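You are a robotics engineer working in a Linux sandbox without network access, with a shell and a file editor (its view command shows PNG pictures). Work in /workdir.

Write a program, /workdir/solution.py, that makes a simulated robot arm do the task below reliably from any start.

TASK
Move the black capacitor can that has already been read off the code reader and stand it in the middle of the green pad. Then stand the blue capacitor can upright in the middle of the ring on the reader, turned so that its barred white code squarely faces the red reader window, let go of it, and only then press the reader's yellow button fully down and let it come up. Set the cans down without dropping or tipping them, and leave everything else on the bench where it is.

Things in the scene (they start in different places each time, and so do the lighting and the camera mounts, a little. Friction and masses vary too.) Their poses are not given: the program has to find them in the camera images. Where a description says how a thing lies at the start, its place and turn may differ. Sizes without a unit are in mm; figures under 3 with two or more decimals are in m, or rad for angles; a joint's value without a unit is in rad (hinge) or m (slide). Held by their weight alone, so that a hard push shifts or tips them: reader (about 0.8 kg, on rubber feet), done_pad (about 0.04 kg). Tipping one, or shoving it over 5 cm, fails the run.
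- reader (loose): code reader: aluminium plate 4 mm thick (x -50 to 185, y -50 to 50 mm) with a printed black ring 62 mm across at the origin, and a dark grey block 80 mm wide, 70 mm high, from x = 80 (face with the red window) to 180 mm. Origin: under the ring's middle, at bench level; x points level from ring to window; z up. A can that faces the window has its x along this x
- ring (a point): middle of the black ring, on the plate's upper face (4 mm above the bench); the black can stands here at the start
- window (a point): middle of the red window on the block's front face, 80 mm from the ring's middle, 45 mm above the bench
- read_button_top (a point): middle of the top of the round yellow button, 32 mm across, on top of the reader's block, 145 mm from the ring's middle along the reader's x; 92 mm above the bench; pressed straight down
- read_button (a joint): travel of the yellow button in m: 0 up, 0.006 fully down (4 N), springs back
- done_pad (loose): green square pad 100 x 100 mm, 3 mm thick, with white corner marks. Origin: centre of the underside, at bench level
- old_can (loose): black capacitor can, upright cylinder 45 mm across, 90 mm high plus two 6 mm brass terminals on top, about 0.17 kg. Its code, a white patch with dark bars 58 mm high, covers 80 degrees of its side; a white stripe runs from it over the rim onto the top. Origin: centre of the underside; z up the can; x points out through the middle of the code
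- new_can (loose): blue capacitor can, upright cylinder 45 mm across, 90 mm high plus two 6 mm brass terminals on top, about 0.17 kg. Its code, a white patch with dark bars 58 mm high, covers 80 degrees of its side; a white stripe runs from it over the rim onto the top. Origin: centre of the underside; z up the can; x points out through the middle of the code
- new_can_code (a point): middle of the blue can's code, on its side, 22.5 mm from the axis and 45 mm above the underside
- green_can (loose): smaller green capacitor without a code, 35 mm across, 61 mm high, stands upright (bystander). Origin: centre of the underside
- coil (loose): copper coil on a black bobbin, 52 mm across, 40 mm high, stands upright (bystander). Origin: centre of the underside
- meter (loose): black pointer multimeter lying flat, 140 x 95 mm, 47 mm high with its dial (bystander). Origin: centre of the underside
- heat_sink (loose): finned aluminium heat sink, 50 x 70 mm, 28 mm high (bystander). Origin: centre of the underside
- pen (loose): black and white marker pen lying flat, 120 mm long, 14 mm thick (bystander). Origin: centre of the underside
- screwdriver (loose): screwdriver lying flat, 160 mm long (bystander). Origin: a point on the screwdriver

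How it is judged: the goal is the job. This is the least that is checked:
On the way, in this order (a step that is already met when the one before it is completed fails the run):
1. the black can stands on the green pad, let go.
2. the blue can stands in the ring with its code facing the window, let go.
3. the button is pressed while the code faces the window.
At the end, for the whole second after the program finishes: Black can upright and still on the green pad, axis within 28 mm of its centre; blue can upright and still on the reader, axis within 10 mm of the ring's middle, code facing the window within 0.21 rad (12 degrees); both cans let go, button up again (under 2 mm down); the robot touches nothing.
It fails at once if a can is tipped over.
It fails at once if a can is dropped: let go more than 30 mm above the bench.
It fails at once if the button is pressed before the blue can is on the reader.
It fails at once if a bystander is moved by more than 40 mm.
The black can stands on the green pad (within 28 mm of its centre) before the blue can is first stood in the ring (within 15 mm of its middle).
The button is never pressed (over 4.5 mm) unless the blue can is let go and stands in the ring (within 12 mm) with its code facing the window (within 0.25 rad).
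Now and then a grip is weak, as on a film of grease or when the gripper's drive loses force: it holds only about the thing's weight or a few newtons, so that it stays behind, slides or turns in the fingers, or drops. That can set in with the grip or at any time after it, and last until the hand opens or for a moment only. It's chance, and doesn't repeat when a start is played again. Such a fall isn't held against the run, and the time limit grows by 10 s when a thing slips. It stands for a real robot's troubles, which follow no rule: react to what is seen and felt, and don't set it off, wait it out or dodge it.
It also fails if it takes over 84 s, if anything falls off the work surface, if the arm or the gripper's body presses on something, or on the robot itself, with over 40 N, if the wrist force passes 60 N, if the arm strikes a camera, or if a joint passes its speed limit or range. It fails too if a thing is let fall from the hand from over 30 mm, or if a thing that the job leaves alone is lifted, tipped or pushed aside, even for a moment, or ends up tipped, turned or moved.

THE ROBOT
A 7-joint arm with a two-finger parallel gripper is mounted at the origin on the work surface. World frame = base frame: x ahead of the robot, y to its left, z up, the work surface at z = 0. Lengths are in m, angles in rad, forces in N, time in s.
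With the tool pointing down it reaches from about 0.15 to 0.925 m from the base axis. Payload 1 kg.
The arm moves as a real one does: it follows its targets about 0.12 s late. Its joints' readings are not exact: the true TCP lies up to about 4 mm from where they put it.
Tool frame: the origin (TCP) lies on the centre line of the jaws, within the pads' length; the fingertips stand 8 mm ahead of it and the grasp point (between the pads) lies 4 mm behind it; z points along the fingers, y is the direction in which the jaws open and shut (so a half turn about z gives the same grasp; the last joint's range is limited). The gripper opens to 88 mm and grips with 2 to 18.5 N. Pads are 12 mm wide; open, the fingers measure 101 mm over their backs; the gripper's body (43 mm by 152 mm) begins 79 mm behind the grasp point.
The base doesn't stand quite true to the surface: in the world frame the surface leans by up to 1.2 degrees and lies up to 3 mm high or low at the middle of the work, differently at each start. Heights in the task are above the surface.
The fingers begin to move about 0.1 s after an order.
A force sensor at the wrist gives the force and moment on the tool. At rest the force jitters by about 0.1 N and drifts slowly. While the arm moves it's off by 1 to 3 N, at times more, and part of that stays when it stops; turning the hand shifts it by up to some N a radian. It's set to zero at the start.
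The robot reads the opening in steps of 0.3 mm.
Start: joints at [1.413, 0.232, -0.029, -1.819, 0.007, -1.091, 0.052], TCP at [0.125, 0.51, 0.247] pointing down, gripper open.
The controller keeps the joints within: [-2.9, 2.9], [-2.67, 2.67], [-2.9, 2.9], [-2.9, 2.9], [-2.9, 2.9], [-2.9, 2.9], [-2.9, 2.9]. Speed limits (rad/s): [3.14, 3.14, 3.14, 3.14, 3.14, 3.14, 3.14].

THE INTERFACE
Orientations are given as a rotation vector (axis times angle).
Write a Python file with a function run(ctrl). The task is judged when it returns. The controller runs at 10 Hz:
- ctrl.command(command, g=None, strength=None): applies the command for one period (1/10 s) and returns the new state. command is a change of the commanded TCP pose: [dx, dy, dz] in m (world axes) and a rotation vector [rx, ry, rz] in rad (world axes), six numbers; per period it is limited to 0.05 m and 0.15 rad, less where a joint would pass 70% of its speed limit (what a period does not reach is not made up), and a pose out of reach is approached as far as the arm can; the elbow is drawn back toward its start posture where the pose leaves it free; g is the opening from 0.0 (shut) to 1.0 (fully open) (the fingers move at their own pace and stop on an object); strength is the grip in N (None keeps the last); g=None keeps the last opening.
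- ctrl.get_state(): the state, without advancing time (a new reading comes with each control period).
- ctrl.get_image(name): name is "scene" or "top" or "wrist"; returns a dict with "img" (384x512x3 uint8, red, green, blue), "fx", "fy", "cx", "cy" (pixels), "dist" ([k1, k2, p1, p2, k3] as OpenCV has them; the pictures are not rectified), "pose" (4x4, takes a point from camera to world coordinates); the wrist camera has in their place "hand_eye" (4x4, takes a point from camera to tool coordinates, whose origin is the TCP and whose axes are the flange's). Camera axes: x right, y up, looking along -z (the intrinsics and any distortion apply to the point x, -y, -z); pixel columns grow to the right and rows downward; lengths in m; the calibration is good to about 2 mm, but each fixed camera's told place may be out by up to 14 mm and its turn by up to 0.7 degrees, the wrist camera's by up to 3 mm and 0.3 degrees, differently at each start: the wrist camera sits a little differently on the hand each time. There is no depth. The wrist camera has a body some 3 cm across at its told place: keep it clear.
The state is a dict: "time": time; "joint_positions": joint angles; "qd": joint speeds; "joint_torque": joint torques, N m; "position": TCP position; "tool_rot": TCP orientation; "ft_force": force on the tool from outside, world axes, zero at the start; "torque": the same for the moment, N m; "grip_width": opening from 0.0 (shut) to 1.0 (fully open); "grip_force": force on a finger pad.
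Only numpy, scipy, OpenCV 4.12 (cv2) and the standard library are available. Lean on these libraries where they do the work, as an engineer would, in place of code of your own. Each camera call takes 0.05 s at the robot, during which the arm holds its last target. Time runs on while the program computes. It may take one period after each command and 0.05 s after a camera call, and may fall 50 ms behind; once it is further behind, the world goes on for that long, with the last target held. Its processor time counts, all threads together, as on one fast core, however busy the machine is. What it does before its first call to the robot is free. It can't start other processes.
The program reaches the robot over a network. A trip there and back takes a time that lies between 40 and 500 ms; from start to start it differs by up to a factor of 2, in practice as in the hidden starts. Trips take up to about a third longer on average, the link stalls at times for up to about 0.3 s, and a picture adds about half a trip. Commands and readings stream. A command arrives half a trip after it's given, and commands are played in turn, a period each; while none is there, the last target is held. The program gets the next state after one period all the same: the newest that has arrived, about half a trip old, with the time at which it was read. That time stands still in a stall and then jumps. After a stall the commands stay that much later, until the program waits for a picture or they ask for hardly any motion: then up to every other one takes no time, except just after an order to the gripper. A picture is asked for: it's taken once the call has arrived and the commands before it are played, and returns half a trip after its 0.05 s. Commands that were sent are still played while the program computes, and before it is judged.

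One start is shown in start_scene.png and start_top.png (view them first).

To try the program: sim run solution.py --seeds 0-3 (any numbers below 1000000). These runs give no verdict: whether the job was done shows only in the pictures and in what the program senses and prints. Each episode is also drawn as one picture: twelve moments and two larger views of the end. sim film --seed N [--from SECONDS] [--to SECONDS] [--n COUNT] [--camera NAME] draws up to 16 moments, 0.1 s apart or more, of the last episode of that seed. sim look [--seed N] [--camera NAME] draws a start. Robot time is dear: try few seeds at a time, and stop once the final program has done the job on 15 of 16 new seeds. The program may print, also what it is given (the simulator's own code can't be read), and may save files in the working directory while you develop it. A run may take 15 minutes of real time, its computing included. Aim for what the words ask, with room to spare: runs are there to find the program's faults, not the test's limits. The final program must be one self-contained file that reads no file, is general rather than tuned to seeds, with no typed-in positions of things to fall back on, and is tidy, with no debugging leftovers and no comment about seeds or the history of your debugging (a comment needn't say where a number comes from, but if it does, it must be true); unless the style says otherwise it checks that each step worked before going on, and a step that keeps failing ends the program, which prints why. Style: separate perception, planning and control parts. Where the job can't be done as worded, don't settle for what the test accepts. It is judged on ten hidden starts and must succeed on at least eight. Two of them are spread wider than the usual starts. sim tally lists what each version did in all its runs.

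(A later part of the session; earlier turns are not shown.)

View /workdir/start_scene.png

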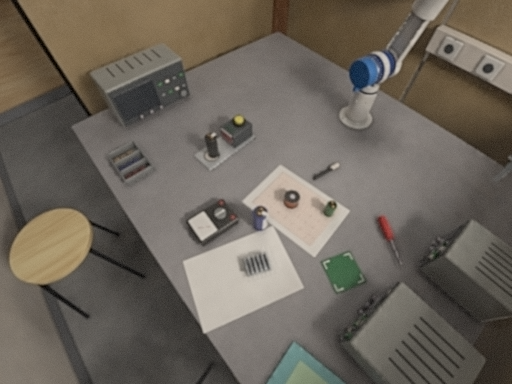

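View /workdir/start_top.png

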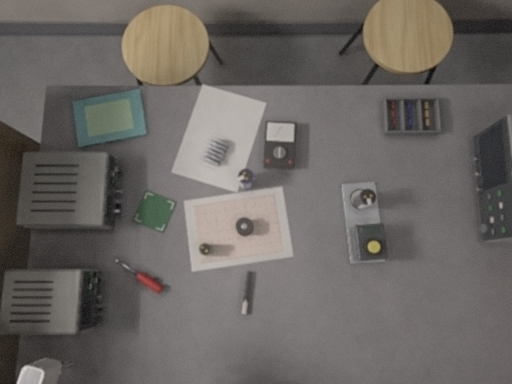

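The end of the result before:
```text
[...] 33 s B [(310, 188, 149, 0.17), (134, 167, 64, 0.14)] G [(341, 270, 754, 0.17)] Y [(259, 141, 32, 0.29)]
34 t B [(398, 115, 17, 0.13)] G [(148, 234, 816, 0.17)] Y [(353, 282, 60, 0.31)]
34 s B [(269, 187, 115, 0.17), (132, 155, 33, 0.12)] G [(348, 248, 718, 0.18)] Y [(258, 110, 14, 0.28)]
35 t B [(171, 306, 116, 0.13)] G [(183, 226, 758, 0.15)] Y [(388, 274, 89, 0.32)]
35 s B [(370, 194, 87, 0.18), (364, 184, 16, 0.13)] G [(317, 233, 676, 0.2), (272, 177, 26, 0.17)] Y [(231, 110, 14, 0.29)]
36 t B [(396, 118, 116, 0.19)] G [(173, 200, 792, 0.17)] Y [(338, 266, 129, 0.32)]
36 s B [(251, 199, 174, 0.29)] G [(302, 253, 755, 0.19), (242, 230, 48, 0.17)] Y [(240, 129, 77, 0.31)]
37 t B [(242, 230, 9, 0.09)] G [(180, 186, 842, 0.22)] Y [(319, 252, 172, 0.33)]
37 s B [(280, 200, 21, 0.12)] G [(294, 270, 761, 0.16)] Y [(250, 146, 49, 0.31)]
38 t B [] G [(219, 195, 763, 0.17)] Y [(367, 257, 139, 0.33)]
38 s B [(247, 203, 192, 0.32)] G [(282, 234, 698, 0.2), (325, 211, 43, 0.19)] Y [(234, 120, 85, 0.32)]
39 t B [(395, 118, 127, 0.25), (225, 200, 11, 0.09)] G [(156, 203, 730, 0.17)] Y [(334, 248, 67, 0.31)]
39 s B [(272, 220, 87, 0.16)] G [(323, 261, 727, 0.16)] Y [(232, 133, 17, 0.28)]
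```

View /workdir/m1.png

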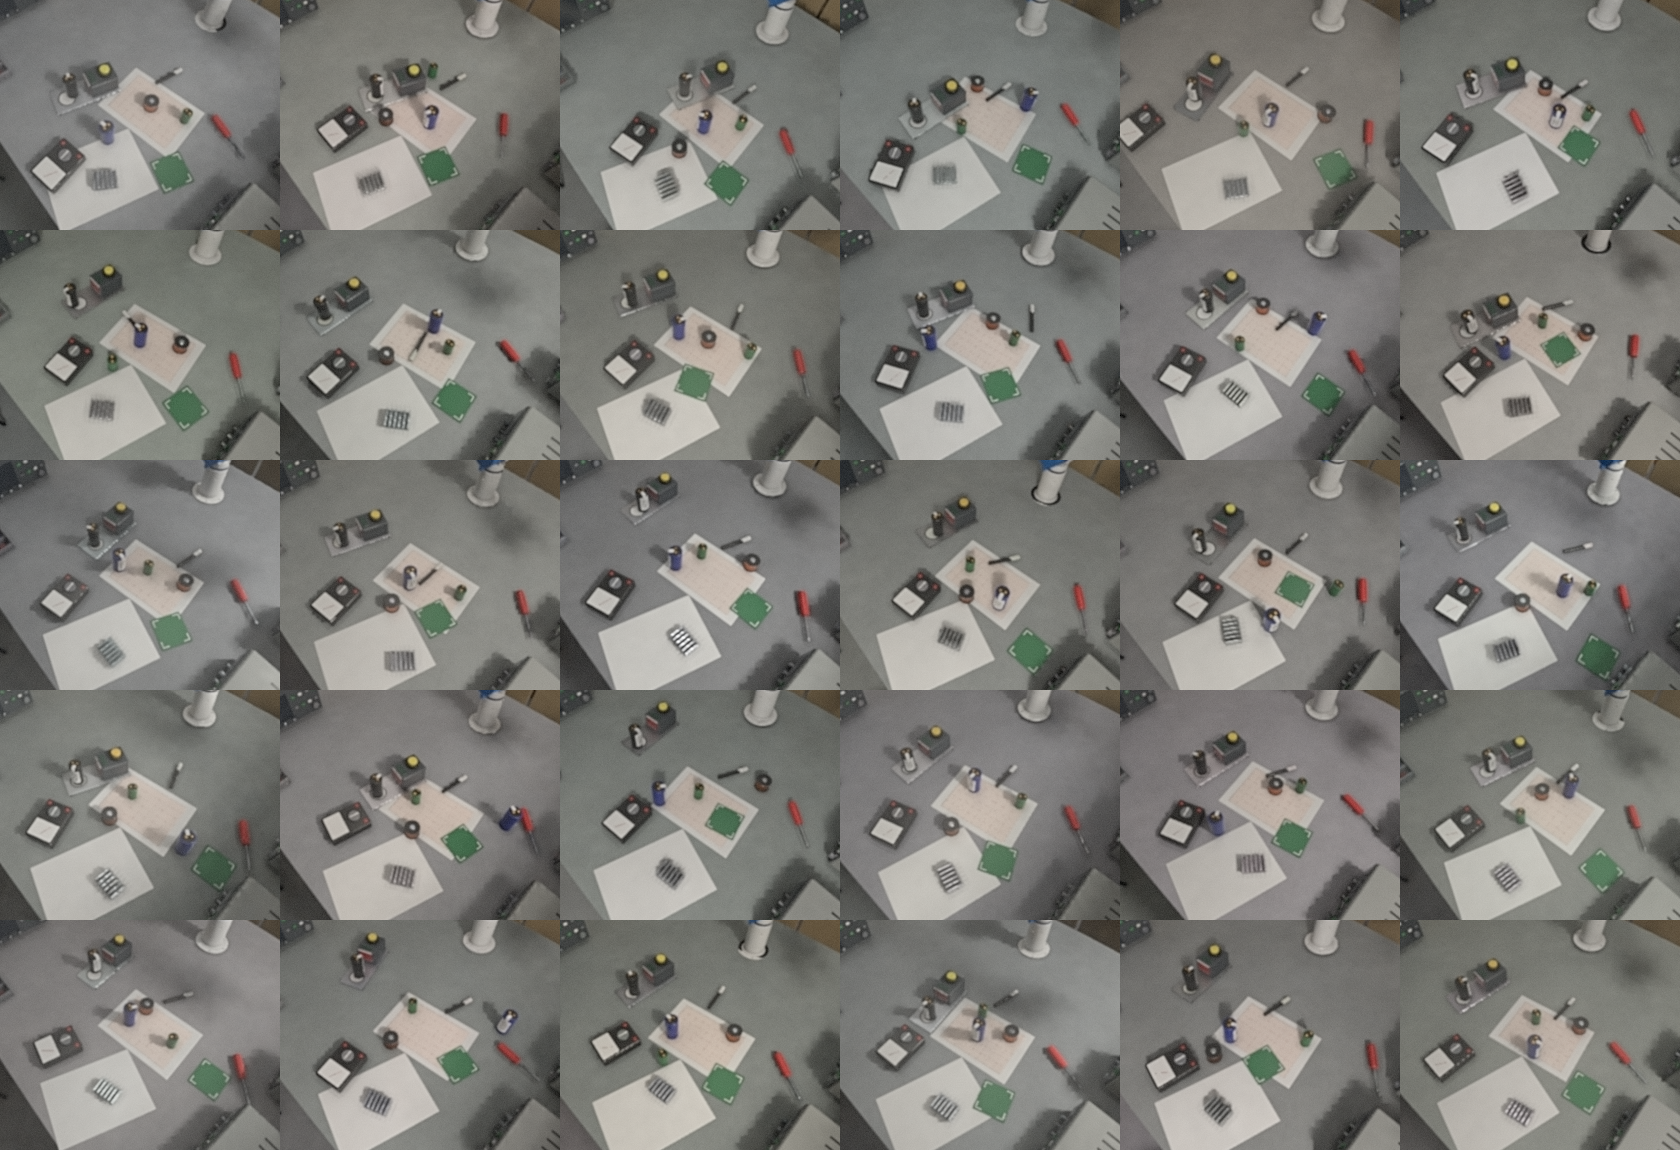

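```bash
cd /workdir; cat > solution.py <<'E'
"""Swap the capacitor can on the code reader, then press the read button.

Perception  finds the things in pictures and fits a map of the bench to them.
Planning    chooses viewpoints, hand turns and carrying routes from that map.
Control     streams smooth and force-guarded motions to the arm.
Job         strings the steps together and checks each one.

Lengths are in m, angles in rad, forces in N.
"""
from dataclasses import dataclass
from itertools import combinations, product

import cv2
import numpy as np
from scipy.optimize import least_squares
from scipy.spatial.transform import Rotation

cv2.setNumThreads(1)

# Shapes of the things, each in its own frame.
CAN_RADIUS = 0.0225
CAN_HEIGHT = 0.090
TERMINAL_Z = 0.095
CAN_MARKS = np.array([[0, 0.008, TERMINAL_Z], [0, -0.008, TERMINAL_Z],   # terminals
                      [0.0138, 0, 0.0905]])                              # stripe
PAD_SIDE = 0.100
PAD_TOP = 0.003
PAD_MARKS = np.array([[x * 0.039, y * 0.039, PAD_TOP]
                      for x, y in ((1, 1), (-1, 1), (-1, -1), (1, -1))])
PLATE_TOP = 0.004
RING = np.array([0, 0, PLATE_TOP])
RING_RADIUS = 0.0297
BUTTON_TOP = np.array([0.145, 0, 0.092])
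BUTTON_MARK = np.array([0.145, 0, 0.090])    # middle of the visible yellow
BUTTON_RADIUS = 0.016
BUTTON_TRAVEL = 0.006

# The robot.
PERIOD = 0.1
JAW_SPAN = 0.088
FINGERTIP = 0.008
REACH = (0.2, 0.88)
WRIST_TURN = 2.45       # largest hand turn used, from the direction of the arm

# Heights of the TCP above the underside of a can, or above the bench.
GRASP_HEIGHT = 0.058
HOVER_HEIGHT = 0.125
INSPECT_HEIGHT = 0.175
SURVEY_HEIGHT = 0.30
CARRY_CLEARANCE = 0.085


class Failure(Exception):
    """A step cannot be completed."""


def wrap(angle):
    return (angle + np.pi) % (2 * np.pi) - np.pi


def heading(vector):
    return np.arctan2(vector[1], vector[0])


def unit(angle):
    return np.array([np.cos(angle), np.sin(angle)])


def distance(a, b):
    return np.linalg.norm(np.asarray(a)[..., :2] - np.asarray(b)[..., :2], axis=-1)


def about_z(angle):
    c, s = np.cos(angle), np.sin(angle)
    return np.array([[c, -s, 0], [s, c, 0], [0, 0, 1]])


def at_height(xy, z):
    return np.array([xy[0], xy[1], z])


def rigid(position, rotvec):
    matrix = np.eye(4)
    matrix[:3, :3] = cv2.Rodrigues(np.asarray(rotvec, float))[0]
    matrix[:3, 3] = position
    return matrix


# ======================================================================
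# Perception
# ======================================================================

class View:
    """A colour-balanced picture together with the geometry of its camera."""

    def __init__(self, frame, tool=None):
        rgb = cv2.GaussianBlur(frame["img"].astype(np.float32), (0, 0), 0.7)
        sample = rgb[::6, ::6].reshape(-1, 3) + 1
        tint = np.median(sample / sample.mean(axis=1, keepdims=True), axis=0)
        self.rgb = rgb / (tint * np.median(sample)).astype(np.float32)
        self.matrix = np.array([[frame["fx"], 0, frame["cx"]],
                                [0, frame["fy"], frame["cy"]], [0, 0, 1]])
        self.dist = np.asarray(frame["dist"], float)
        self.tool = np.eye(4) if tool is None else tool
        mount = frame["pose"] if tool is None else frame["hand_eye"]
        self.mount = np.asarray(mount) @ np.diag([1, -1, -1, 1])
        self.pose = self.tool @ self.mount

    def correct(self, mount_error):
        self.pose = self.tool @ self.mount @ mount_error

    def project(self, points):
        local = (np.reshape(points, (-1, 3)) - self.pose[:3, 3]) @ self.pose[:3, :3]
        zero = np.zeros(3)
        return cv2.projectPoints(local, zero, zero, self.matrix, self.dist)[0][:, 0]

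    def on_plane(self, pixels, z):
        """Where the rays through the pixels meet the level plane at height z."""
        flat = cv2.undistortPoints(np.reshape(pixels, (-1, 1, 2)).astype(float),
                                   self.matrix, self.dist)[:, 0]
        rays = np.c_[flat, np.ones(len(flat))] @ self.pose[:3, :3].T
        return self.pose[:3, 3] + rays * (z - self.pose[2, 3]) / rays[:, 2:]


class Patch:
    """A square of a level plane as a view shows it, resampled to true scale."""

    def __init__(self, view, centre, half, step):
        self.step, self.z = step, centre[2]
        self.size = 2 * round(half / step) + 1
        self.corner = centre[:2] - step * (self.size // 2)
        to_world = np.array([[step, 0, self.corner[0]], [0, step, self.corner[1]], [0, 0, self.z]])
        to_world[:, 2] -= view.pose[:3, 3]
        to_camera = view.pose[:3, :3].T @ to_world
        maps = cv2.initUndistortRectifyMap(view.matrix, view.dist, np.linalg.inv(to_camera),
                                           np.eye(3), (self.size, self.size), cv2.CV_32FC1)
        self.rgb = cv2.remap(view.rgb, *maps, cv2.INTER_LINEAR, borderValue=(1, 1, 1))
        self.grey = self.rgb.mean(axis=2)
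        axis = step * (np.arange(self.size) - self.size // 2)
        self.dx, self.dy = np.meshgrid(axis, axis)
        self.radius = np.hypot(self.dx, self.dy)

    def points(self, cells):
        cells = np.reshape(cells, (-1, 2))
        return np.c_[self.corner + self.step * cells, np.full(len(cells), self.z)]


def tinge(rgb, colour):
    """How strongly each pixel leans to the named colour; about 0 for grey."""
    r, g, b = rgb[..., 0], rgb[..., 1], rgb[..., 2]
    scale = np.maximum(np.maximum(r, g), b) + 0.15
    if colour == "green":
        return (g - np.maximum(r, b)) / scale
    if colour == "blue":
        return (b - np.maximum(r, g)) / scale
    if colour == "yellow":
        return (np.minimum(r, g) - b) / scale
    if colour == "red":
        return (r - np.maximum(g, b)) / scale
    return np.minimum(r - b, 2.5 * (g - b)) / scale      # brass


@dataclass
class Blob:
    centre: np.ndarray
    area: float
    strength: float
    cells: np.ndarray


def blobs(score, threshold, min_area=4):
    """Connected regions where the score passes the threshold, with weighted centres."""
    count, labels, stats, _ = cv2.connectedComponentsWithStats((score > threshold).astype(np.uint8))
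    found = []
    for label in range(1, count):
        x, y, w, h, area = stats[label]
        if area >= min_area:
            rows, columns = np.nonzero(labels[y:y + h, x:x + w] == label)
            cells = np.c_[columns + x, rows + y]
            values = score[rows + y, columns + x]
            centre = np.average(cells, axis=0, weights=values - threshold + 1e-6)
            found.append(Blob(centre, area, values.mean(), cells))
    return found


def footprint(view, blob, z):
    """Centre, diameter and elongation of a blob laid on the level plane at height z."""
    points = view.on_plane(blob.cells, z)
    spread = np.sqrt(np.linalg.eigvalsh(np.cov(points[:, :2].T)).clip(1e-10))
    return points.mean(axis=0), 4 * np.sqrt(spread.prod()), spread[1] / spread[0]


def within_reach(point):
    return point[0] > 0 and REACH[0] < np.hypot(*point[:2]) < REACH[1]


def find_button(view, bench=0.0):
    """The button's pixel, or None."""
    best, best_score = None, 0
    for blob in blobs(tinge(view.rgb, "yellow"), 0.2, 25):
        centre, size, elongation = footprint(view, blob, bench + BUTTON_MARK[2])
        misfit = abs(np.log(size / (2 * BUTTON_RADIUS))) + np.log(elongation)
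        score = blob.strength * (0.7 - misfit)
        if within_reach(centre) and score > best_score:
            best, best_score = blob.centre, score
    return best


def find_pad(view):
    """The rough centre of the pad, or None."""
    best, best_score = None, 0
    for blob in blobs(tinge(view.rgb, "green"), 0.09, 200):
        centre, size, elongation = footprint(view, blob, PAD_TOP)
        misfit = abs(np.log(size / (1.1 * PAD_SIDE))) + np.log(elongation)
        brightness = view.rgb[blob.cells[:, 1], blob.cells[:, 0]].mean()
        score = blob.strength * (0.7 - misfit) / brightness
        if within_reach(centre) and score > best_score:
            best, best_score = centre, score
    return best


def find_pad_marks(view, centre):
    """Pixels of the pad's corner marks, with the indices of the corners seen, or None."""
    patch = Patch(view, centre, 0.09, 0.001)
    regions = blobs(tinge(patch.rgb, "green"), 0.08, 3000)
    if not regions:
        return None
    green = max(regions, key=lambda blob: blob.area)
    middle, _, angle = cv2.minAreaRect(green.cells.astype(np.float32))
    expected = middle + (PAD_MARKS @ about_z(np.radians(angle)).T)[:, :2] / patch.step
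    inside = np.zeros(patch.grey.shape, np.uint8)
    cv2.fillConvexPoly(inside, cv2.convexHull(green.cells), 1)
    inside = cv2.erode(inside, np.ones((3, 3), np.uint8))
    ground = np.median(patch.grey[green.cells[:, 1], green.cells[:, 0]])
    marks = {}
    for blob in blobs(patch.grey * inside / ground, 1.35, 50):
        offsets = distance(expected, blob.centre) * patch.step
        if offsets.min() < 0.006 and blob.area < 300:
            marks[offsets.argmin()] = blob.centre
    if len(marks) < 3:
        return None
    return view.project(patch.points(list(marks.values()))), list(marks)


def find_ring(view, centre):
    """The pixel of the ring's middle near a guess, or None; the ring may be partly hidden."""
    patch = Patch(view, centre, 0.065, 0.0005)
    shade = np.log(patch.grey + 0.1)
    lines = cv2.morphologyEx(shade, cv2.MORPH_BLACKHAT, np.ones((15, 15), np.uint8))
    lines = np.clip(lines - 0.1, 0, 0.4) / 0.4
    rim = round(0.036 / patch.step)
    middle = slice(patch.size // 2 - rim, patch.size // 2 + rim + 1)
    circle = np.exp(-0.5 * ((patch.radius[middle, middle] - RING_RADIUS) / 0.001) ** 2)
    match = cv2.matchTemplate(lines, (circle / circle.sum()).astype(np.float32), cv2.TM_CCORR)
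    _, score, _, cell = cv2.minMaxLoc(match)
    if score < 0.25:
        return None
    return view.project(patch.points(np.add(cell, rim)))[0]


@dataclass
class CanTop:
    colour: str
    pixels: np.ndarray      # in the order of CAN_MARKS
    centre: np.ndarray
    yaw: float


def find_can_tops(view, base):
    """The tops of upright cans whose undersides are at about the given height."""
    spots = []
    for blob in blobs(tinge(view.rgb, "brass"), 0.15, 8):
        centre, size, elongation = footprint(view, blob, base + TERMINAL_Z)
        if 0.004 < size < 0.016 and elongation < 2.2:
            spots.append((blob.centre, centre))
    tops = []
    for pair in combinations(spots, 2):
        if 0.012 < distance(pair[0][1], pair[1][1]) < 0.020:
            top = read_can_top(view, pair, base)
            if top is not None:
                tops.append(top)
    return tops


def read_can_top(view, terminals, base):
    """Tell a can's turn and colour from what surrounds a pair of terminals."""
    pixels, points = map(np.array, zip(*terminals))
    centre = points.mean(axis=0)
    patch = Patch(view, at_height(centre, base + CAN_MARKS[2, 2]), 0.03, 0.0005)
    yaw = heading(points[0] - points[1]) - np.pi / 2
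    along = patch.dx * np.cos(yaw) + patch.dy * np.sin(yaw)
    across = patch.dy * np.cos(yaw) - patch.dx * np.sin(yaw)
    front, back = (np.median(patch.grey[(abs(along - x) < 0.004) & (abs(across) < 0.003)])
                   for x in (0.013, -0.013))
    if back > front:
        front, back, yaw, along, pixels = back, front, yaw + np.pi, -along, pixels[::-1]
    if front < 1.35 * back:
        return None
    stripe = (patch.grey > (front + back) / 2) & (abs(across) < 0.009) & (abs(along - 0.013) < 0.006)
    sideways = np.mean((patch.dy * np.cos(yaw) - patch.dx * np.sin(yaw))[stripe])
    inner = (patch.grey > (front + back) / 2) & (abs(across) < 0.002) & (along > -0.002)
    forward = np.percentile(along[inner & (along < 0.012)], 3) + CAN_MARKS[2, 0] - 0.005
    mark = at_height(centre[:2] + forward * unit(yaw) + sideways * unit(yaw + np.pi / 2), patch.z)
    rim = (abs(patch.radius - 0.0205) < 0.003) & (along < 0.012)
    blue = np.percentile(tinge(patch.rgb, "blue")[rim], 75) > 0.06
    return CanTop("blue" if blue else "black", np.vstack([pixels, view.project(mark)]),
                  centre, wrap(yaw))


def blue_candidates(views, middle):
    """Places where the fixed cameras see something blue, likeliest first."""
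    scored = []
    for view in views:
        for blob in blobs(tinge(view.rgb, "blue"), 0.06, 6):
            centre, size, _ = footprint(view, blob, CAN_HEIGHT / 2)
            if within_reach(centre) and size < 0.12:
                nearness = np.exp(-0.5 * (distance(centre, middle) / 0.2) ** 2)
                scored.append((np.sqrt(blob.area) * blob.strength * nearness, centre))
    places = []
    for _, centre in sorted(scored, key=lambda item: -item[0]):
        if all(distance(centre, other) > 0.08 for other in places):
            places.append(centre)
    return places


def find_clutter(view, centre, half, step):
    """Points around the centre where something dark or coloured stands on the bench."""
    patch = Patch(view, centre, half, step)
    ground = np.median(patch.grey)
    taken = (patch.grey < 0.62 * min(ground, 1.1)) | (tinge(patch.rgb, "red") > 0.2)
    for colour in ("green", "blue", "yellow"):
        taken |= tinge(patch.rgb, colour) > 0.1
    return patch.points(np.argwhere(taken)[:, ::-1])[:, :2]


def held_can_pose(view, top, guess):
    """Place (x, y, z of the underside) and yaw of a can that hangs in the fingers."""
    def residuals(pose):
        marks = CAN_MARKS @ about_z(pose[3]).T + pose[:3]
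        sideways = (pose[:3] - view.tool[:3, 3]) @ view.tool[:3, 1]
        return np.r_[(view.project(marks) - top.pixels).ravel() / 0.5, sideways / 0.001]
    return least_squares(residuals, np.r_[top.centre[:2], guess, top.yaw], x_scale="jac").x


class Body:
    """A thing at rest: x, y, yaw, and its height error beyond bench plus support."""

    def __init__(self, xy, yaw=0.0, support=0.0):
        self.state = np.array([xy[0], xy[1], yaw, 0.0])
        self.support = support

    @property
    def xy(self):
        return self.state[:2].copy()

    @property
    def yaw(self):
        return self.state[2]


class BenchMap:
    """Bodies, bench plane and wrist camera mount, fitted jointly to all wrist sightings."""

    MOUNT_SPREAD = np.array([0.002] * 3 + [0.003] * 3)
    PLANE_SPREAD = np.array([0.004, 0.015, 0.015])
    HEIGHT_SPREAD = 0.0012
    PIXEL_SPREAD = 0.8

    def __init__(self, middle):
        self.middle = middle[:2]
        self.mount = np.zeros(6)
        self.plane = np.zeros(3)
        self.bodies = []
        self.sightings = []

    def mount_error(self):
        return rigid(self.mount[:3], self.mount[3:])

    def bench(self, xy):
        return self.plane[0] + self.plane[1:] @ (xy[:2] - self.middle)

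    def origin(self, body):
        return at_height(body.xy, self.bench(body.xy) + body.support + body.state[3])

    def place(self, body, points):
        return points @ about_z(body.yaw).T + self.origin(body)

    def add(self, view, body, marks, pixels):
        if body not in self.bodies:
            self.bodies.append(body)
        self.sightings.append((view, body, np.reshape(marks, (-1, 3)), np.reshape(pixels, (-1, 2))))

    def fit(self):
        start = np.concatenate([self.mount, self.plane] + [body.state for body in self.bodies])
        result = least_squares(self._residuals, start, args=(start,), loss="soft_l1", f_scale=2,
                               x_scale="jac", ftol=1e-3, max_nfev=8)
        self._residuals(result.x, start)

    def _residuals(self, values, start):
        self.mount, self.plane = values[:6], values[6:9]
        states = values[9:].reshape(-1, 4)
        for body, state in zip(self.bodies, states):
            body.state = state
        error = self.mount_error()
        parts = [self.mount / self.MOUNT_SPREAD, self.plane / self.PLANE_SPREAD,
                 states[:, 3] / self.HEIGHT_SPREAD, values - start]
        for view, body, marks, pixels in self.sightings:
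            view.correct(error)
            parts.append((view.project(self.place(body, marks)) - pixels).ravel() / self.PIXEL_SPREAD)
        return np.concatenate(parts)


# ======================================================================
# Planning
# ======================================================================

def camera_over(target, yaw, mount):
    """The TCP's x, y that put the wrist camera straight above the target."""
    return target[:2] - mount[0, 3] * unit(yaw) + mount[1, 3] * unit(yaw + np.pi / 2)


def jaw_crowding(clutter, centre, yaws):
    """For each hand turn, how much clutter lies where the fingers go."""
    offsets = clutter - centre[:2]
    offsets = offsets[np.hypot(*offsets.T) > CAN_RADIUS + 0.012]
    forward = offsets @ unit(yaws)
    sideways = offsets @ unit(yaws + np.pi / 2)
    return np.exp(-(forward / 0.025) ** 2 - (sideways / 0.065) ** 4).sum(axis=0)


def choose_turns(source, source_clutter, goal, goal_clutter, can_turn):
    """Hand yaws for picking and placing; can_turn is the turn the can needs, or None."""
    picks = heading(source) + np.linspace(-WRIST_TURN, WRIST_TURN, 49)
    if can_turn is None:
        places = heading(goal) + np.linspace(-WRIST_TURN, WRIST_TURN, 49)
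        picks, places = (grid.ravel() for grid in np.meshgrid(picks[::2], places[::2]))
    else:
        picks, places = np.tile(picks, 3), np.concatenate(
            [picks + wrap(can_turn) + turns * 2 * np.pi for turns in (-1, 0, 1)])
    pick_turn, place_turn = picks - heading(source), places - heading(goal)
    cost = (0.05 * jaw_crowding(source_clutter, source, picks)
            + 0.05 * jaw_crowding(goal_clutter, goal, places)
            + 0.3 * (pick_turn ** 2 + place_turn ** 2) + 0.3 * abs(places - picks))
    best = np.argmin(np.where(abs(place_turn) <= WRIST_TURN + 1e-6, cost, np.inf))
    return picks[best], places[best]


def choose_route(start, goal, clutter):
    """A short smooth route that passes over as little clutter as it can."""
    span = goal[:2] - start[:2]
    side = unit(heading(span) + np.pi / 2) * min(np.linalg.norm(span), 0.3)
    u = np.linspace(0, 1, 30)[:, None]
    best, best_cost = None, np.inf
    for first, second in product(np.linspace(-0.75, 0.75, 7), repeat=2):
        route = start[:2] + u * span + 3 * u * (1 - u) * ((1 - u) * first + u * second) * side
        length = distance(route[1:], route[:-1]).sum()
        gaps = distance(route[:, None], clutter[None]).min(axis=1, initial=1)
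        cost = length * (1 + 8 * np.mean(np.clip(1 - gaps / 0.06, 0, 1) ** 2))
        if cost < best_cost and all(map(within_reach, route[1:-1])):
            best, best_cost = route, cost
    return start[:2] + u * span if best is None else best


# ======================================================================
# Control
# ======================================================================

def hand_rotation(yaw):
    return Rotation.from_euler("z", yaw) * Rotation.from_rotvec([np.pi, 0, 0])


class Arm:
    """Moves the hand, pointing down, and keeps track of the commanded pose."""

    SPEED = 0.35
    TURN_SPEED = 1.3

    def __init__(self, ctrl):
        self.ctrl = ctrl
        self.state = ctrl.get_state()
        self.position = np.array(self.state["position"])
        self.rotation = Rotation.from_rotvec(self.state["tool_rot"])
        self.yaw = heading(self.rotation.apply([1, 0, 0]))

    @property
    def opening(self):
        return self.state["grip_width"] * JAW_SPAN

    def step(self, position=None, rotation=None, **grip):
        position = self.position if position is None else position
        rotation = self.rotation if rotation is None else rotation
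        change = np.r_[position - self.position, (rotation * self.rotation.inv()).as_rotvec()]
        self.state = self.ctrl.command(change, **grip)
        self.position, self.rotation = np.array(position), rotation
        self.yaw += wrap(heading(rotation.apply([1, 0, 0])) - self.yaw)

    def wait(self, periods):
        for _ in range(periods):
            self.step()

    def set_grip(self, opening, strength=None):
        self.step(g=opening / JAW_SPAN, strength=strength)

    def move(self, points, yaw=None, speed=SPEED, ramp=3, abort=None):
        """Follow a path while turning to yaw; False if abort() ended it early."""
        path = np.vstack([self.position, points])
        along = np.r_[0, np.cumsum(np.linalg.norm(np.diff(path, axis=0), axis=1))]
        first_yaw, yaw = self.yaw, self.yaw if yaw is None else yaw
        lean = (self.rotation * hand_rotation(first_yaw).inv()).as_rotvec()
        duration = max(along[-1] / speed, abs(yaw - first_yaw) / self.TURN_SPEED, PERIOD)
        shares = np.convolve(np.ones(int(np.ceil(duration / PERIOD))), np.hanning(ramp + 3)[1:-1])
        for done in np.cumsum(shares) / shares.sum():
            self.step(np.array([np.interp(done * along[-1], along, axis) for axis in path.T]),
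                      Rotation.from_rotvec(lean * (1 - done))
                      * hand_rotation(first_yaw + done * (yaw - first_yaw)))
            if abort is not None and abort():
                return False
        return True

    def at_rest(self):
        return (np.abs(self.state["qd"]).max() < 0.03
                and np.linalg.norm(self.state["position"] - self.position) < 0.004)

    def settle(self):
        """Wait for the arm to stop, and take up any motion that the controller cut short."""
        still, last = 0, self.state["time"]
        for _ in range(30):
            if self.at_rest():
                return
            self.step()
            if self.state["time"] > last:
                still = still + 1 if np.abs(self.state["qd"]).max() < 0.03 else 0
                last = self.state["time"]
            if still >= 8:
                self.position = np.array(self.state["position"])
                self.rotation = Rotation.from_rotvec(self.state["tool_rot"])
                return
        raise Failure("the arm does not come to rest")

    def wrist_picture(self):
        """A picture taken at rest, with the tool pose that goes with it."""
        self.wait(3)
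        frame = self.ctrl.get_image("wrist")
        self.state = self.ctrl.get_state()
        if not self.at_rest():
            self.settle()
            frame = self.ctrl.get_image("wrist")
            self.state = self.ctrl.get_state()
        return frame, rigid(self.state["position"], self.state["tool_rot"])

    def push_down(self, lowest, force, speed):
        """Creep down until the upward force has grown by force; the height then, or None."""
        self.settle()
        readings = []
        for _ in range(2):
            self.step()
            readings.append(self.state["ft_force"][2])
        baseline, waited = np.mean(readings), 0
        while waited < 8:
            waited += self.position[2] <= lowest
            self.step(at_height(self.position, max(lowest, self.position[2] - speed * PERIOD)))
            if self.state["ft_force"][2] - baseline > force:
                return self.state["position"][2]
        return None


# ======================================================================
# The job
# ======================================================================

class Job:
    ATTEMPTS = 4
    GRIP = 18.5
    SET_DOWN_GRIP = 10.0
    APPROACH_OPENING = 0.072
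    CARRY_SPEED = 0.22

    def __init__(self, ctrl):
        self.ctrl = ctrl
        self.arm = Arm(ctrl)
        self.cans = {}

    def report(self, text):
        print(f"{self.arm.state['time']:5.1f} s  {text}")

    def do(self):
        self.survey()
        self.bring("black", self.pad, PAD_TOP, tolerance=0.012)
        self.bring("blue", self.reader, PLATE_TOP, tolerance=0.005, turn_tolerance=0.1)
        self.press_button()

    # ---- looking

    def look(self):
        view = View(*self.arm.wrist_picture())
        view.correct(self.map.mount_error())
        return view

    def travel(self, xy, height, yaw):
        """Go to a place with the empty hand, keeping above the cans."""
        here = self.arm.position
        goal = at_height(xy, self.map.bench(xy) + height)
        rise = [at_height(here, here[2] + 0.02)] if distance(here, goal) > 0.1 else []
        self.arm.move(rise + [goal], yaw)

    def look_from_above(self, target, height, yaw=None):
        yaw = heading(target) if yaw is None else yaw
        self.travel(camera_over(target, yaw, self.mount), height, yaw)
        return self.look()

    def survey(self):
        """Find the pad, the reader and the black can."""
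        self.fixed_views = [View(self.ctrl.get_image(name)) for name in ("top", "scene")]
        self.mount = np.array(self.ctrl.get_image("wrist")["hand_eye"])
        pads = [pad for pad in map(find_pad, self.fixed_views) if pad is not None]
        buttons = [view.on_plane(pixel, BUTTON_MARK[2])[0] for view in self.fixed_views
                   if (pixel := find_button(view)) is not None]
        if not pads or not buttons:
            raise Failure("the fixed cameras show no " + ("reader" if pads else "green pad"))
        self.map = BenchMap((pads[0] + buttons[0]) / 2)
        self.arm.set_grip(self.APPROACH_OPENING)
        self.survey_pad(pads)
        self.survey_reader(buttons)
        top = self.fixed_views[0]
        shift = (self.pad.xy - pads[0][:2] + self.map.place(self.reader, BUTTON_MARK)[:2] - buttons[0][:2]) / 2
        self.clutter = find_clutter(top, at_height(self.map.middle, 0.03), 0.45, 0.008) + shift

    def survey_pad(self, guesses):
        for guess, turn in zip(guesses * 3, (0, 0.8, -0.8)):
            view = self.look_from_above(guess, INSPECT_HEIGHT + 0.04, heading(guess) + turn)
            centre = find_pad(view)
            found = None if centre is None else find_pad_marks(view, centre)
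            if found is not None:
                pixels, corners = found
                yaw = heading(view.on_plane(pixels[0], PAD_TOP)[0] - centre) - heading(PAD_MARKS[corners[0]])
                self.pad = Body(centre, yaw)
                self.map.add(view, self.pad, PAD_MARKS[corners], pixels)
                self.map.fit()
                self.pad_clutter = self.clutter_near(view, self.pad.xy)
                return
        raise Failure("the wrist camera does not find the green pad")

    def survey_reader(self, guesses):
        for guess, turn in zip(guesses * 3, (0, 1.5, -1.5)):
            yaw = heading(guess) + turn
            view = self.look_from_above(guess[:2] + 0.07 * unit(yaw), SURVEY_HEIGHT, yaw)
            pixel = find_button(view)
            if pixel is None:
                continue
            button = view.on_plane(pixel, BUTTON_MARK[2])[0]
            for top in find_can_tops(view, PLATE_TOP):
                if top.colour == "black" and abs(distance(top.centre, button) - BUTTON_TOP[0]) < 0.03:
                    self.reader = Body(top.centre, heading(button - top.centre))
                    self.map.add(view, self.reader, BUTTON_MARK, pixel)
                    self.note_can(view, top)
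                    self.map.fit()
                    return
        raise Failure("the wrist camera does not find the reader with the black can on it")

    def clutter_near(self, view, xy):
        points = find_clutter(view, at_height(xy, self.map.bench(xy) + 0.05), 0.11, 0.004)
        return points[distance(points, self.pad.xy) > 0.07]

    def support_at(self, xy):
        x, y, _ = at_height(xy[:2] - self.reader.xy, 0) @ about_z(self.reader.yaw)
        if -0.05 < x < 0.185 and abs(y) < 0.05:
            return PLATE_TOP
        return PAD_TOP if distance(xy, self.pad.xy) < PAD_SIDE / 2 else 0.0

    def note_can(self, view, top):
        can = self.cans.get(top.colour)
        if can is None or distance(can.xy, top.centre) > 0.015:
            can = self.cans[top.colour] = Body(top.centre, top.yaw, self.support_at(top.centre))
        self.map.add(view, can, CAN_MARKS, top.pixels)

    def note_reader(self, view):
        """Add what the view shows of the ring; True if it was seen."""
        pixel = find_ring(view, self.map.place(self.reader, RING))
        if pixel is not None:
            self.map.add(view, self.reader, RING, pixel)
        return pixel is not None

    def sight_can(self, view, colour, near):
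        """Update the map with a can that the view shows; None if it shows none."""
        base = self.map.bench(near) + self.support_at(near)
        tops = [top for top in find_can_tops(view, base) if top.colour == colour]
        if not tops:
            return None
        self.note_can(view, min(tops, key=lambda top: distance(top.centre, near)))
        if distance(near, self.reader.xy) < 0.05:
            self.note_reader(view)
        self.map.fit()
        return self.cans[colour]

    def search_can(self, colour, places):
        for place in places:
            for height in (INSPECT_HEIGHT + 0.04, SURVEY_HEIGHT + 0.05):
                view = self.look_from_above(place, height)
                can = self.sight_can(view, colour, place)
                if can is not None:
                    return can, view
        raise Failure(f"the {colour} can is not to be seen standing anywhere")

    # ---- moving a can

    def bring(self, colour, site, support, tolerance, turn_tolerance=None):
        """Stand a can on a site, over again until a picture shows it there."""
        if colour in self.cans:
            places = [self.cans[colour].xy]
        else:
            places = blue_candidates(self.fixed_views, self.map.middle)[:3] + [self.map.middle]
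        for _ in range(self.ATTEMPTS):
            can = self.transfer(colour, places, site, support, turn_tolerance is not None)
            places = [self.arm.position[:2]]
            if can is None:
                continue
            error, turn = distance(can.xy, site.xy), wrap(can.yaw - site.yaw)
            self.report(f"{colour} can stands {1000 * error:.1f} mm from its goal"
                        + (f", turned by {np.degrees(turn):.1f} deg" if turn_tolerance else ""))
            if error < tolerance and (turn_tolerance is None or abs(turn) < turn_tolerance):
                return
        raise Failure(f"the {colour} can could not be stood in its place")

    def transfer(self, colour, places, site, support, aligned):
        """One pick and place; returns the can as it is seen afterwards, or None."""
        if colour in self.cans:
            can = self.cans[colour]
            view = self.look_from_above(can.xy, INSPECT_HEIGHT, heading(can.xy) + 1.2)
            self.sight_can(view, colour, can.xy)
        else:
            can, view = self.search_can(colour, places)
        site_clutter = self.pad_clutter if site is self.pad else self.clutter[distance(self.clutter, site.xy) > 0.06]
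        pick_yaw, place_yaw = choose_turns(can.xy, self.clutter_near(view, can.xy), site.xy, site_clutter,
                                           site.yaw - can.yaw if aligned else None)
        self.travel(can.xy, can.support + HOVER_HEIGHT, pick_yaw)
        can = self.sight_can(self.look(), colour, can.xy)
        del self.cans[colour]
        if can is not None and self.pick(can):
            self.carry_to(colour, can, site, support, place_yaw, aligned)
        self.release()
        return self.sight_can(self.look(), colour, self.arm.position[:2])

    def holding(self):
        return abs(self.arm.opening - 2 * CAN_RADIUS) < 0.005

    def pick(self, can):
        """Grip and lift the can; True if it is in the fingers."""
        arm, origin = self.arm, self.map.origin(can)
        arm.move([at_height(origin, arm.position[2] - 0.01), at_height(origin, origin[2] + GRASP_HEIGHT)], speed=0.15)
        arm.wait(1)
        arm.set_grip(0, self.GRIP)
        for _ in range(20):
            arm.step()
            if self.holding() and arm.state["grip_force"] > 0.7 * self.GRIP:
                break
        else:
            self.report("the grip is not firm")
            return False
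        arm.move([arm.position + [0, 0, CARRY_CLEARANCE - can.support]], speed=0.15,
                 abort=lambda: not self.holding())
        return self.holding()

    def carry_to(self, colour, can, site, support, yaw, aligned):
        arm = self.arm
        view = self.look()
        if distance(can.xy, self.reader.xy) < 0.05 and self.note_reader(view):
            self.map.fit()
        held = self.held_pose(view)
        self.report(f"in hand {held}")
        clutter = self.clutter[(distance(self.clutter, can.xy) > 0.045) & (distance(self.clutter, self.pad.xy) > 0.075)]
        route = choose_route(arm.position, site.xy, clutter)
        path = [at_height(xy, self.map.bench(xy) + GRASP_HEIGHT + CARRY_CLEARANCE) for xy in route[1:]]
        if not arm.move(path, yaw, self.CARRY_SPEED, ramp=5, abort=lambda: not self.holding()):
            self.report("the can slipped out")
            return
        held = self.held_pose(self.look())
        self.report(f"in hand {held}")
        if not self.holding():
            self.report("the can slipped out")
            return
        goal = self.map.origin(site) + [0, 0, support + GRASP_HEIGHT]
        if held is not None:
            if aligned:
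                yaw = arm.yaw + wrap(site.yaw - arm.yaw - held[3])
            goal = self.map.origin(site) + [0, 0, support] - about_z(yaw) @ held[:3]
        arm.move([at_height(goal, arm.position[2] - 0.02), goal + [0, 0, 0.004]], yaw, speed=0.12)
        arm.set_grip(0, self.SET_DOWN_GRIP)
        touched = arm.push_down(goal[2] - 0.01, force=3.0, speed=0.008)
        self.report(f"touched {None if touched is None else touched - goal[2]}")

    def held_pose(self, view):
        """Underside and yaw of the held can, from the TCP along the hand's level axes."""
        tcp = view.tool[:3, 3]
        tops = [top for top in find_can_tops(view, tcp[2] - GRASP_HEIGHT) if distance(top.centre, tcp) < 0.03]
        if not tops:
            return None
        pose = held_can_pose(view, tops[0], tcp[2] - GRASP_HEIGHT)
        return np.r_[(pose[:3] - tcp) @ about_z(self.arm.yaw), wrap(pose[3] - self.arm.yaw)]

    def release(self):
        arm = self.arm
        arm.set_grip(self.APPROACH_OPENING)
        for _ in range(25):
            arm.step()
            if arm.opening > self.APPROACH_OPENING - 0.015:
                break
        else:
            raise Failure("the gripper does not open")
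        height = self.map.bench(arm.position) + PLATE_TOP + HOVER_HEIGHT
        arm.move([at_height(arm.position, max(height, arm.position[2]))], speed=0.2)

    # ---- the button

    def press_button(self):
        arm = self.arm
        top = self.map.place(self.reader, BUTTON_TOP) + [0, 0, FINGERTIP]
        arm.set_grip(0, self.GRIP)
        yaw = heading(top) + np.clip(arm.yaw - heading(top), -2, 2)
        arm.move([top + [0, 0, 0.03]], yaw)
        pixel = find_button(view := self.look(), self.map.bench(top))
        if pixel is not None:
            self.map.add(view, self.reader, BUTTON_MARK, pixel)
            self.map.fit()
        top = self.map.place(self.reader, BUTTON_TOP) + [0, 0, FINGERTIP]
        arm.move([top + [0, 0, 0.004]], speed=0.1)
        bottom = arm.push_down(top[2] - BUTTON_TRAVEL - 0.008, force=7.0, speed=0.005)
        arm.move([top + [0, 0, 0.05]], speed=0.1)
        arm.settle()
        if bottom is None:
            raise Failure("the button's end stop was not felt")
        self.report(f"button pressed to its stop, {1000 * (top[2] - bottom):.1f} mm down")


def run(ctrl):
    job = Job(ctrl)
    try:
        job.do()
    except Failure as failure:
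        job.report(f"giving up: {failure}")
    else:
        job.report("done")
E
cat > dev.py <<'E'
import sys,pickle,time,os,numpy as np,traceback
sys.path.insert(0,'/workdir')
np.set_printoptions(precision=4,suppress=True,linewidth=200)
import solution as S
class Rec:
    def __init__(s,c): s.c=c; s.log=[]; s.shots=[]; s.g=None
    def command(s,d,g=None,strength=None):
        st=s.c.command(d,g,strength); s.log.append((st,np.array(d),g,strength)); return st
    def get_state(s): return s.c.get_state()
    def get_image(s,n):
        im=s.c.get_image(n); s.shots.append((n,im,s.c.get_state())); return im
def run(ctrl,R=Rec):
    r=R(ctrl); job=S.Job(r); r.job=job; t=time.process_time()
    try: job.do(); job.report('DONE')
    except Exception: traceback.print_exc(file=sys.stdout)
    name='d/r%03d.pkl'%len([f for f in os.listdir('d') if f[0]=='r'])
    m=job.map
    print(name,'cpu %.1f'%(time.process_time()-t),'mount',m.mount,'plane',m.plane,'dz',np.array([b.state[3] for b in m.bodies]))
    print('res',[round(float(np.abs(v.project(m.place(b,k))-p).max()),1) for v,b,k,p in m.sightings])
    pickle.dump((r.log,r.shots),open(name,'wb'))
E
cat > t3.py <<'E'
import pickle,cv2,numpy as np,solution as S,time
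np.set_printoptions(precision=4,suppress=True,linewidth=200)
log,shots=pickle.load(open('d/p1.pkl','rb'))
for n,im,s in shots:
    t=time.time();v=S.View(im,S.rigid(s['position'],s['tool_rot']))
    print(n,[(t.colour,t.centre,t.yaw,v.on_plane(t.pixels[2],.0955)-t.centre) for t in S.find_can_tops(v,.005)],S.find_button(v),p:=S.find_pad(v))
    if p is not None:
        r=S.find_pad_marks(v,p); print(r and (r[1],v.on_plane(r[0],.003)-p))
    if n in('rhi','old','old2'):
        r=S.find_ring(v,np.array([.595,-.06,.005])); print('ring',r is not None and v.on_plane(r,.005))
    print(time.time()-t)
d=pickle.load(open('d/p0.pkl','rb'))
for sd in range(10,40):
    vs=[S.View({**d[c],'img':cv2.imread(f'L/{c}_{sd}.png')[...,::-1]}) for c in('top','scene')]
    f=lambda a:None if a is None else a[:2].round(2)
    pads=[S.find_pad(v) for v in vs];bs=[None if (b:=S.find_button(v)) is None else v.on_plane(b,.09)[0] for v in vs]
    print(sd,*map(f,pads),'|',*map(f,bs),'|',*map(f,S.blue_candidates(vs,(pads[0]+bs[0])/2)))
E
python3 t3.py
```

```text
newhi [('blue', array([0.3416, 0.3106, 0.1   ]), np.float64(-0.32723854875023317), array([[ 0.0136, -0.0045, -0.0045]]))] None None
0.015158891677856445
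newlo [('blue', array([0.3418, 0.3107, 0.1   ]), np.float64(-0.3154972431997365), array([[ 0.0137, -0.0047, -0.0045]]))] None None
0.012306451797485352
pad [] None [0.4924 0.3641 0.003 ]
([np.int64(2), np.int64(3), np.int64(1), np.int64(0)], array([[-0.0164, -0.0544, -0.    ],
       [ 0.0516, -0.0163, -0.    ],
       [-0.0541,  0.0127, -0.    ],
       [ 0.0136,  0.051 , -0.    ]]))
0.017374277114868164
rhi [('black', array([ 0.5958, -0.0609,  0.1   ]), np.float64(-1.2157000543867587), array([[ 0.005 , -0.0136, -0.0045]]))] [325.0312 245.9922] None
ring [[ 0.601  -0.0455  0.005 ]]
0.0207211971282959
old [('black', array([ 0.5951, -0.0606,  0.1   ]), np.float64(-1.2159209169983085), array([[ 0.005 , -0.0136, -0.0045]]))] [352.2126 372.6697] None
ring [[ 0.6    -0.0455  0.005 ]]
0.02054452896118164
old2 [('black', array([ 0.5934, -0.0631,  0.1   ]), np.float64(-1.1953551603900547), array([[ 0.0053, -0.0141, -0.0045]]))] [114.1317 305.4399] None
ring [[ 0.5985 -0.0485  0.005 ]]
0.017205476760864258
btn [] [326.4729 209.2893] None
0.01407480239868164
10 [0.63 0.36] [0.61 0.33] | [ 0.56 -0.01] [ 0.53 -0.02] | [0.67 0.13] [ 0.79 -0.34] [ 0.68 -0.54]
11 [0.58 0.3 ] [0.62 0.29] | [0.43 0.02] [0.46 0.05] | [0.54 0.19] [ 0.63 -0.58]
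12 [0.62 0.35] [0.64 0.34] | [0.36 0.07] [0.39 0.1 ] | [0.57 0.19] [ 0.79 -0.3 ] [ 0.65 -0.53]
13 [0.54 0.38] [0.55 0.36] | [0.53 0.03] [0.56 0.04] | [0.41 0.23] [ 0.64 -0.59]
14 [0.53 0.44] [0.51 0.42] | [ 0.54 -0.08] [ 0.52 -0.07] | [0.53 0.19] [ 0.8  -0.33]
15 [0.53 0.29] [0.52 0.3 ] | [ 0.5  -0.03] [ 0.5  -0.02] | [0.5  0.21] [ 0.61 -0.57]
16 [0.57 0.35] [0.59 0.37] | [ 0.41 -0.15] [ 0.43 -0.1 ] | [0.53 0.14] [ 0.82 -0.29] [ 0.61 -0.58]
17 [0.6  0.34] [0.6  0.34] | [ 0.51 -0.17] [ 0.55 -0.14] | [0.46 0.14]
18 [0.64 0.2 ] [0.64 0.22] | [ 0.44 -0.14] [ 0.46 -0.1 ] | [0.56 0.07]
19 [0.57 0.29] [0.59 0.28] | [ 0.41 -0.03] [ 0.45 -0.03] | [0.65 0.04] [ 0.62 -0.56]
20 [0.54 0.43] [0.52 0.39] | [ 0.44 -0.07] [ 0.44 -0.08] | [0.37 0.24] [0.3  0.56] [ 0.82 -0.32]
21 [0.48 0.24] [0.5 0.2] | [0.51 0.01] [ 0.53 -0.02] | [0.64 0.09] [ 0.62 -0.53]
22 [0.58 0.32] [0.61 0.33] | [ 0.4  -0.12] [ 0.42 -0.05] | [0.56 0.06] [ 0.81 -0.28]
23 [0.59 0.26] [0.61 0.27] | [ 0.48 -0.13] [ 0.51 -0.09] | [0.58 0.13] [ 0.67 -0.56]
24 [0.49 0.31] [0.51 0.33] | [ 0.34 -0.25] [ 0.36 -0.19] | [0.57 0.07] [ 0.81 -0.33] [ 0.64 -0.58]
25 [0.58 0.41] [0.61 0.41] | [ 0.39 -0.11] [ 0.4  -0.06] | [0.56 0.26] [ 0.81 -0.3 ]
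26 [0.48 0.23] [0.49 0.25] | [ 0.43 -0.12] [ 0.45 -0.07] | [0.65 0.27]
27 [0.6  0.42] [0.61 0.43] | [ 0.46 -0.18] [ 0.49 -0.11] | [0.53 0.24] [ 0.83 -0.29] [ 0.63 -0.6 ]
28 [0.49 0.43] [0.53 0.43] | [ 0.43 -0.03] [ 0.48 -0.01] | [0.56 0.34]
29 [0.51 0.29] [0.54 0.32] | [ 0.43 -0.02] [0.47 0.05] | [0.41 0.38] [ 0.83 -0.28]
30 [0.47 0.24] [0.52 0.24] | [ 0.31 -0.24] None | [0.62 0.04]
31 [0.61 0.33] [0.63 0.3 ] | [ 0.4  -0.12] [ 0.46 -0.13] | [0.49 0.09] [ 0.79 -0.33] [ 0.6  -0.55] [ 0.69 -0.52]
32 [0.57 0.3 ] [0.55 0.29] | [ 0.45 -0.09] [ 0.44 -0.07] | [0.69 0.11] [ 0.83 -0.3 ]
33 [0.58 0.41] [0.57 0.41] | [ 0.43 -0.1 ] [ 0.44 -0.04] | [0.43 0.19] [ 0.8  -0.29] [ 0.67 -0.5 ] [ 0.62 -0.61]
34 [0.48 0.41] [0.5  0.39] | [ 0.34 -0.17] [ 0.33 -0.15] | [0.52 0.09] [ 0.81 -0.35] [ 0.6  -0.56]
35 [0.5  0.31] [0.53 0.29] | [ 0.35 -0.26] [ 0.39 -0.22] | [0.33 0.34] [0.78 0.22]
36 [0.58 0.33] [0.6 0.3] | [ 0.38 -0.13] [ 0.44 -0.12] | [0.6  0.08] [ 0.62 -0.56]
37 [0.63 0.31] [0.66 0.31] | [ 0.42 -0.08] [ 0.47 -0.04] | [0.54 0.15] [ 0.69 -0.51]
38 [0.6 0.2] [0.6  0.22] | [ 0.4  -0.21] None | [0.61 0.08]
39 [0.57 0.39] [0.58 0.36] | [ 0.43 -0.13] [ 0.48 -0.13] | [0.61 0.18] [ 0.67 -0.56]
```

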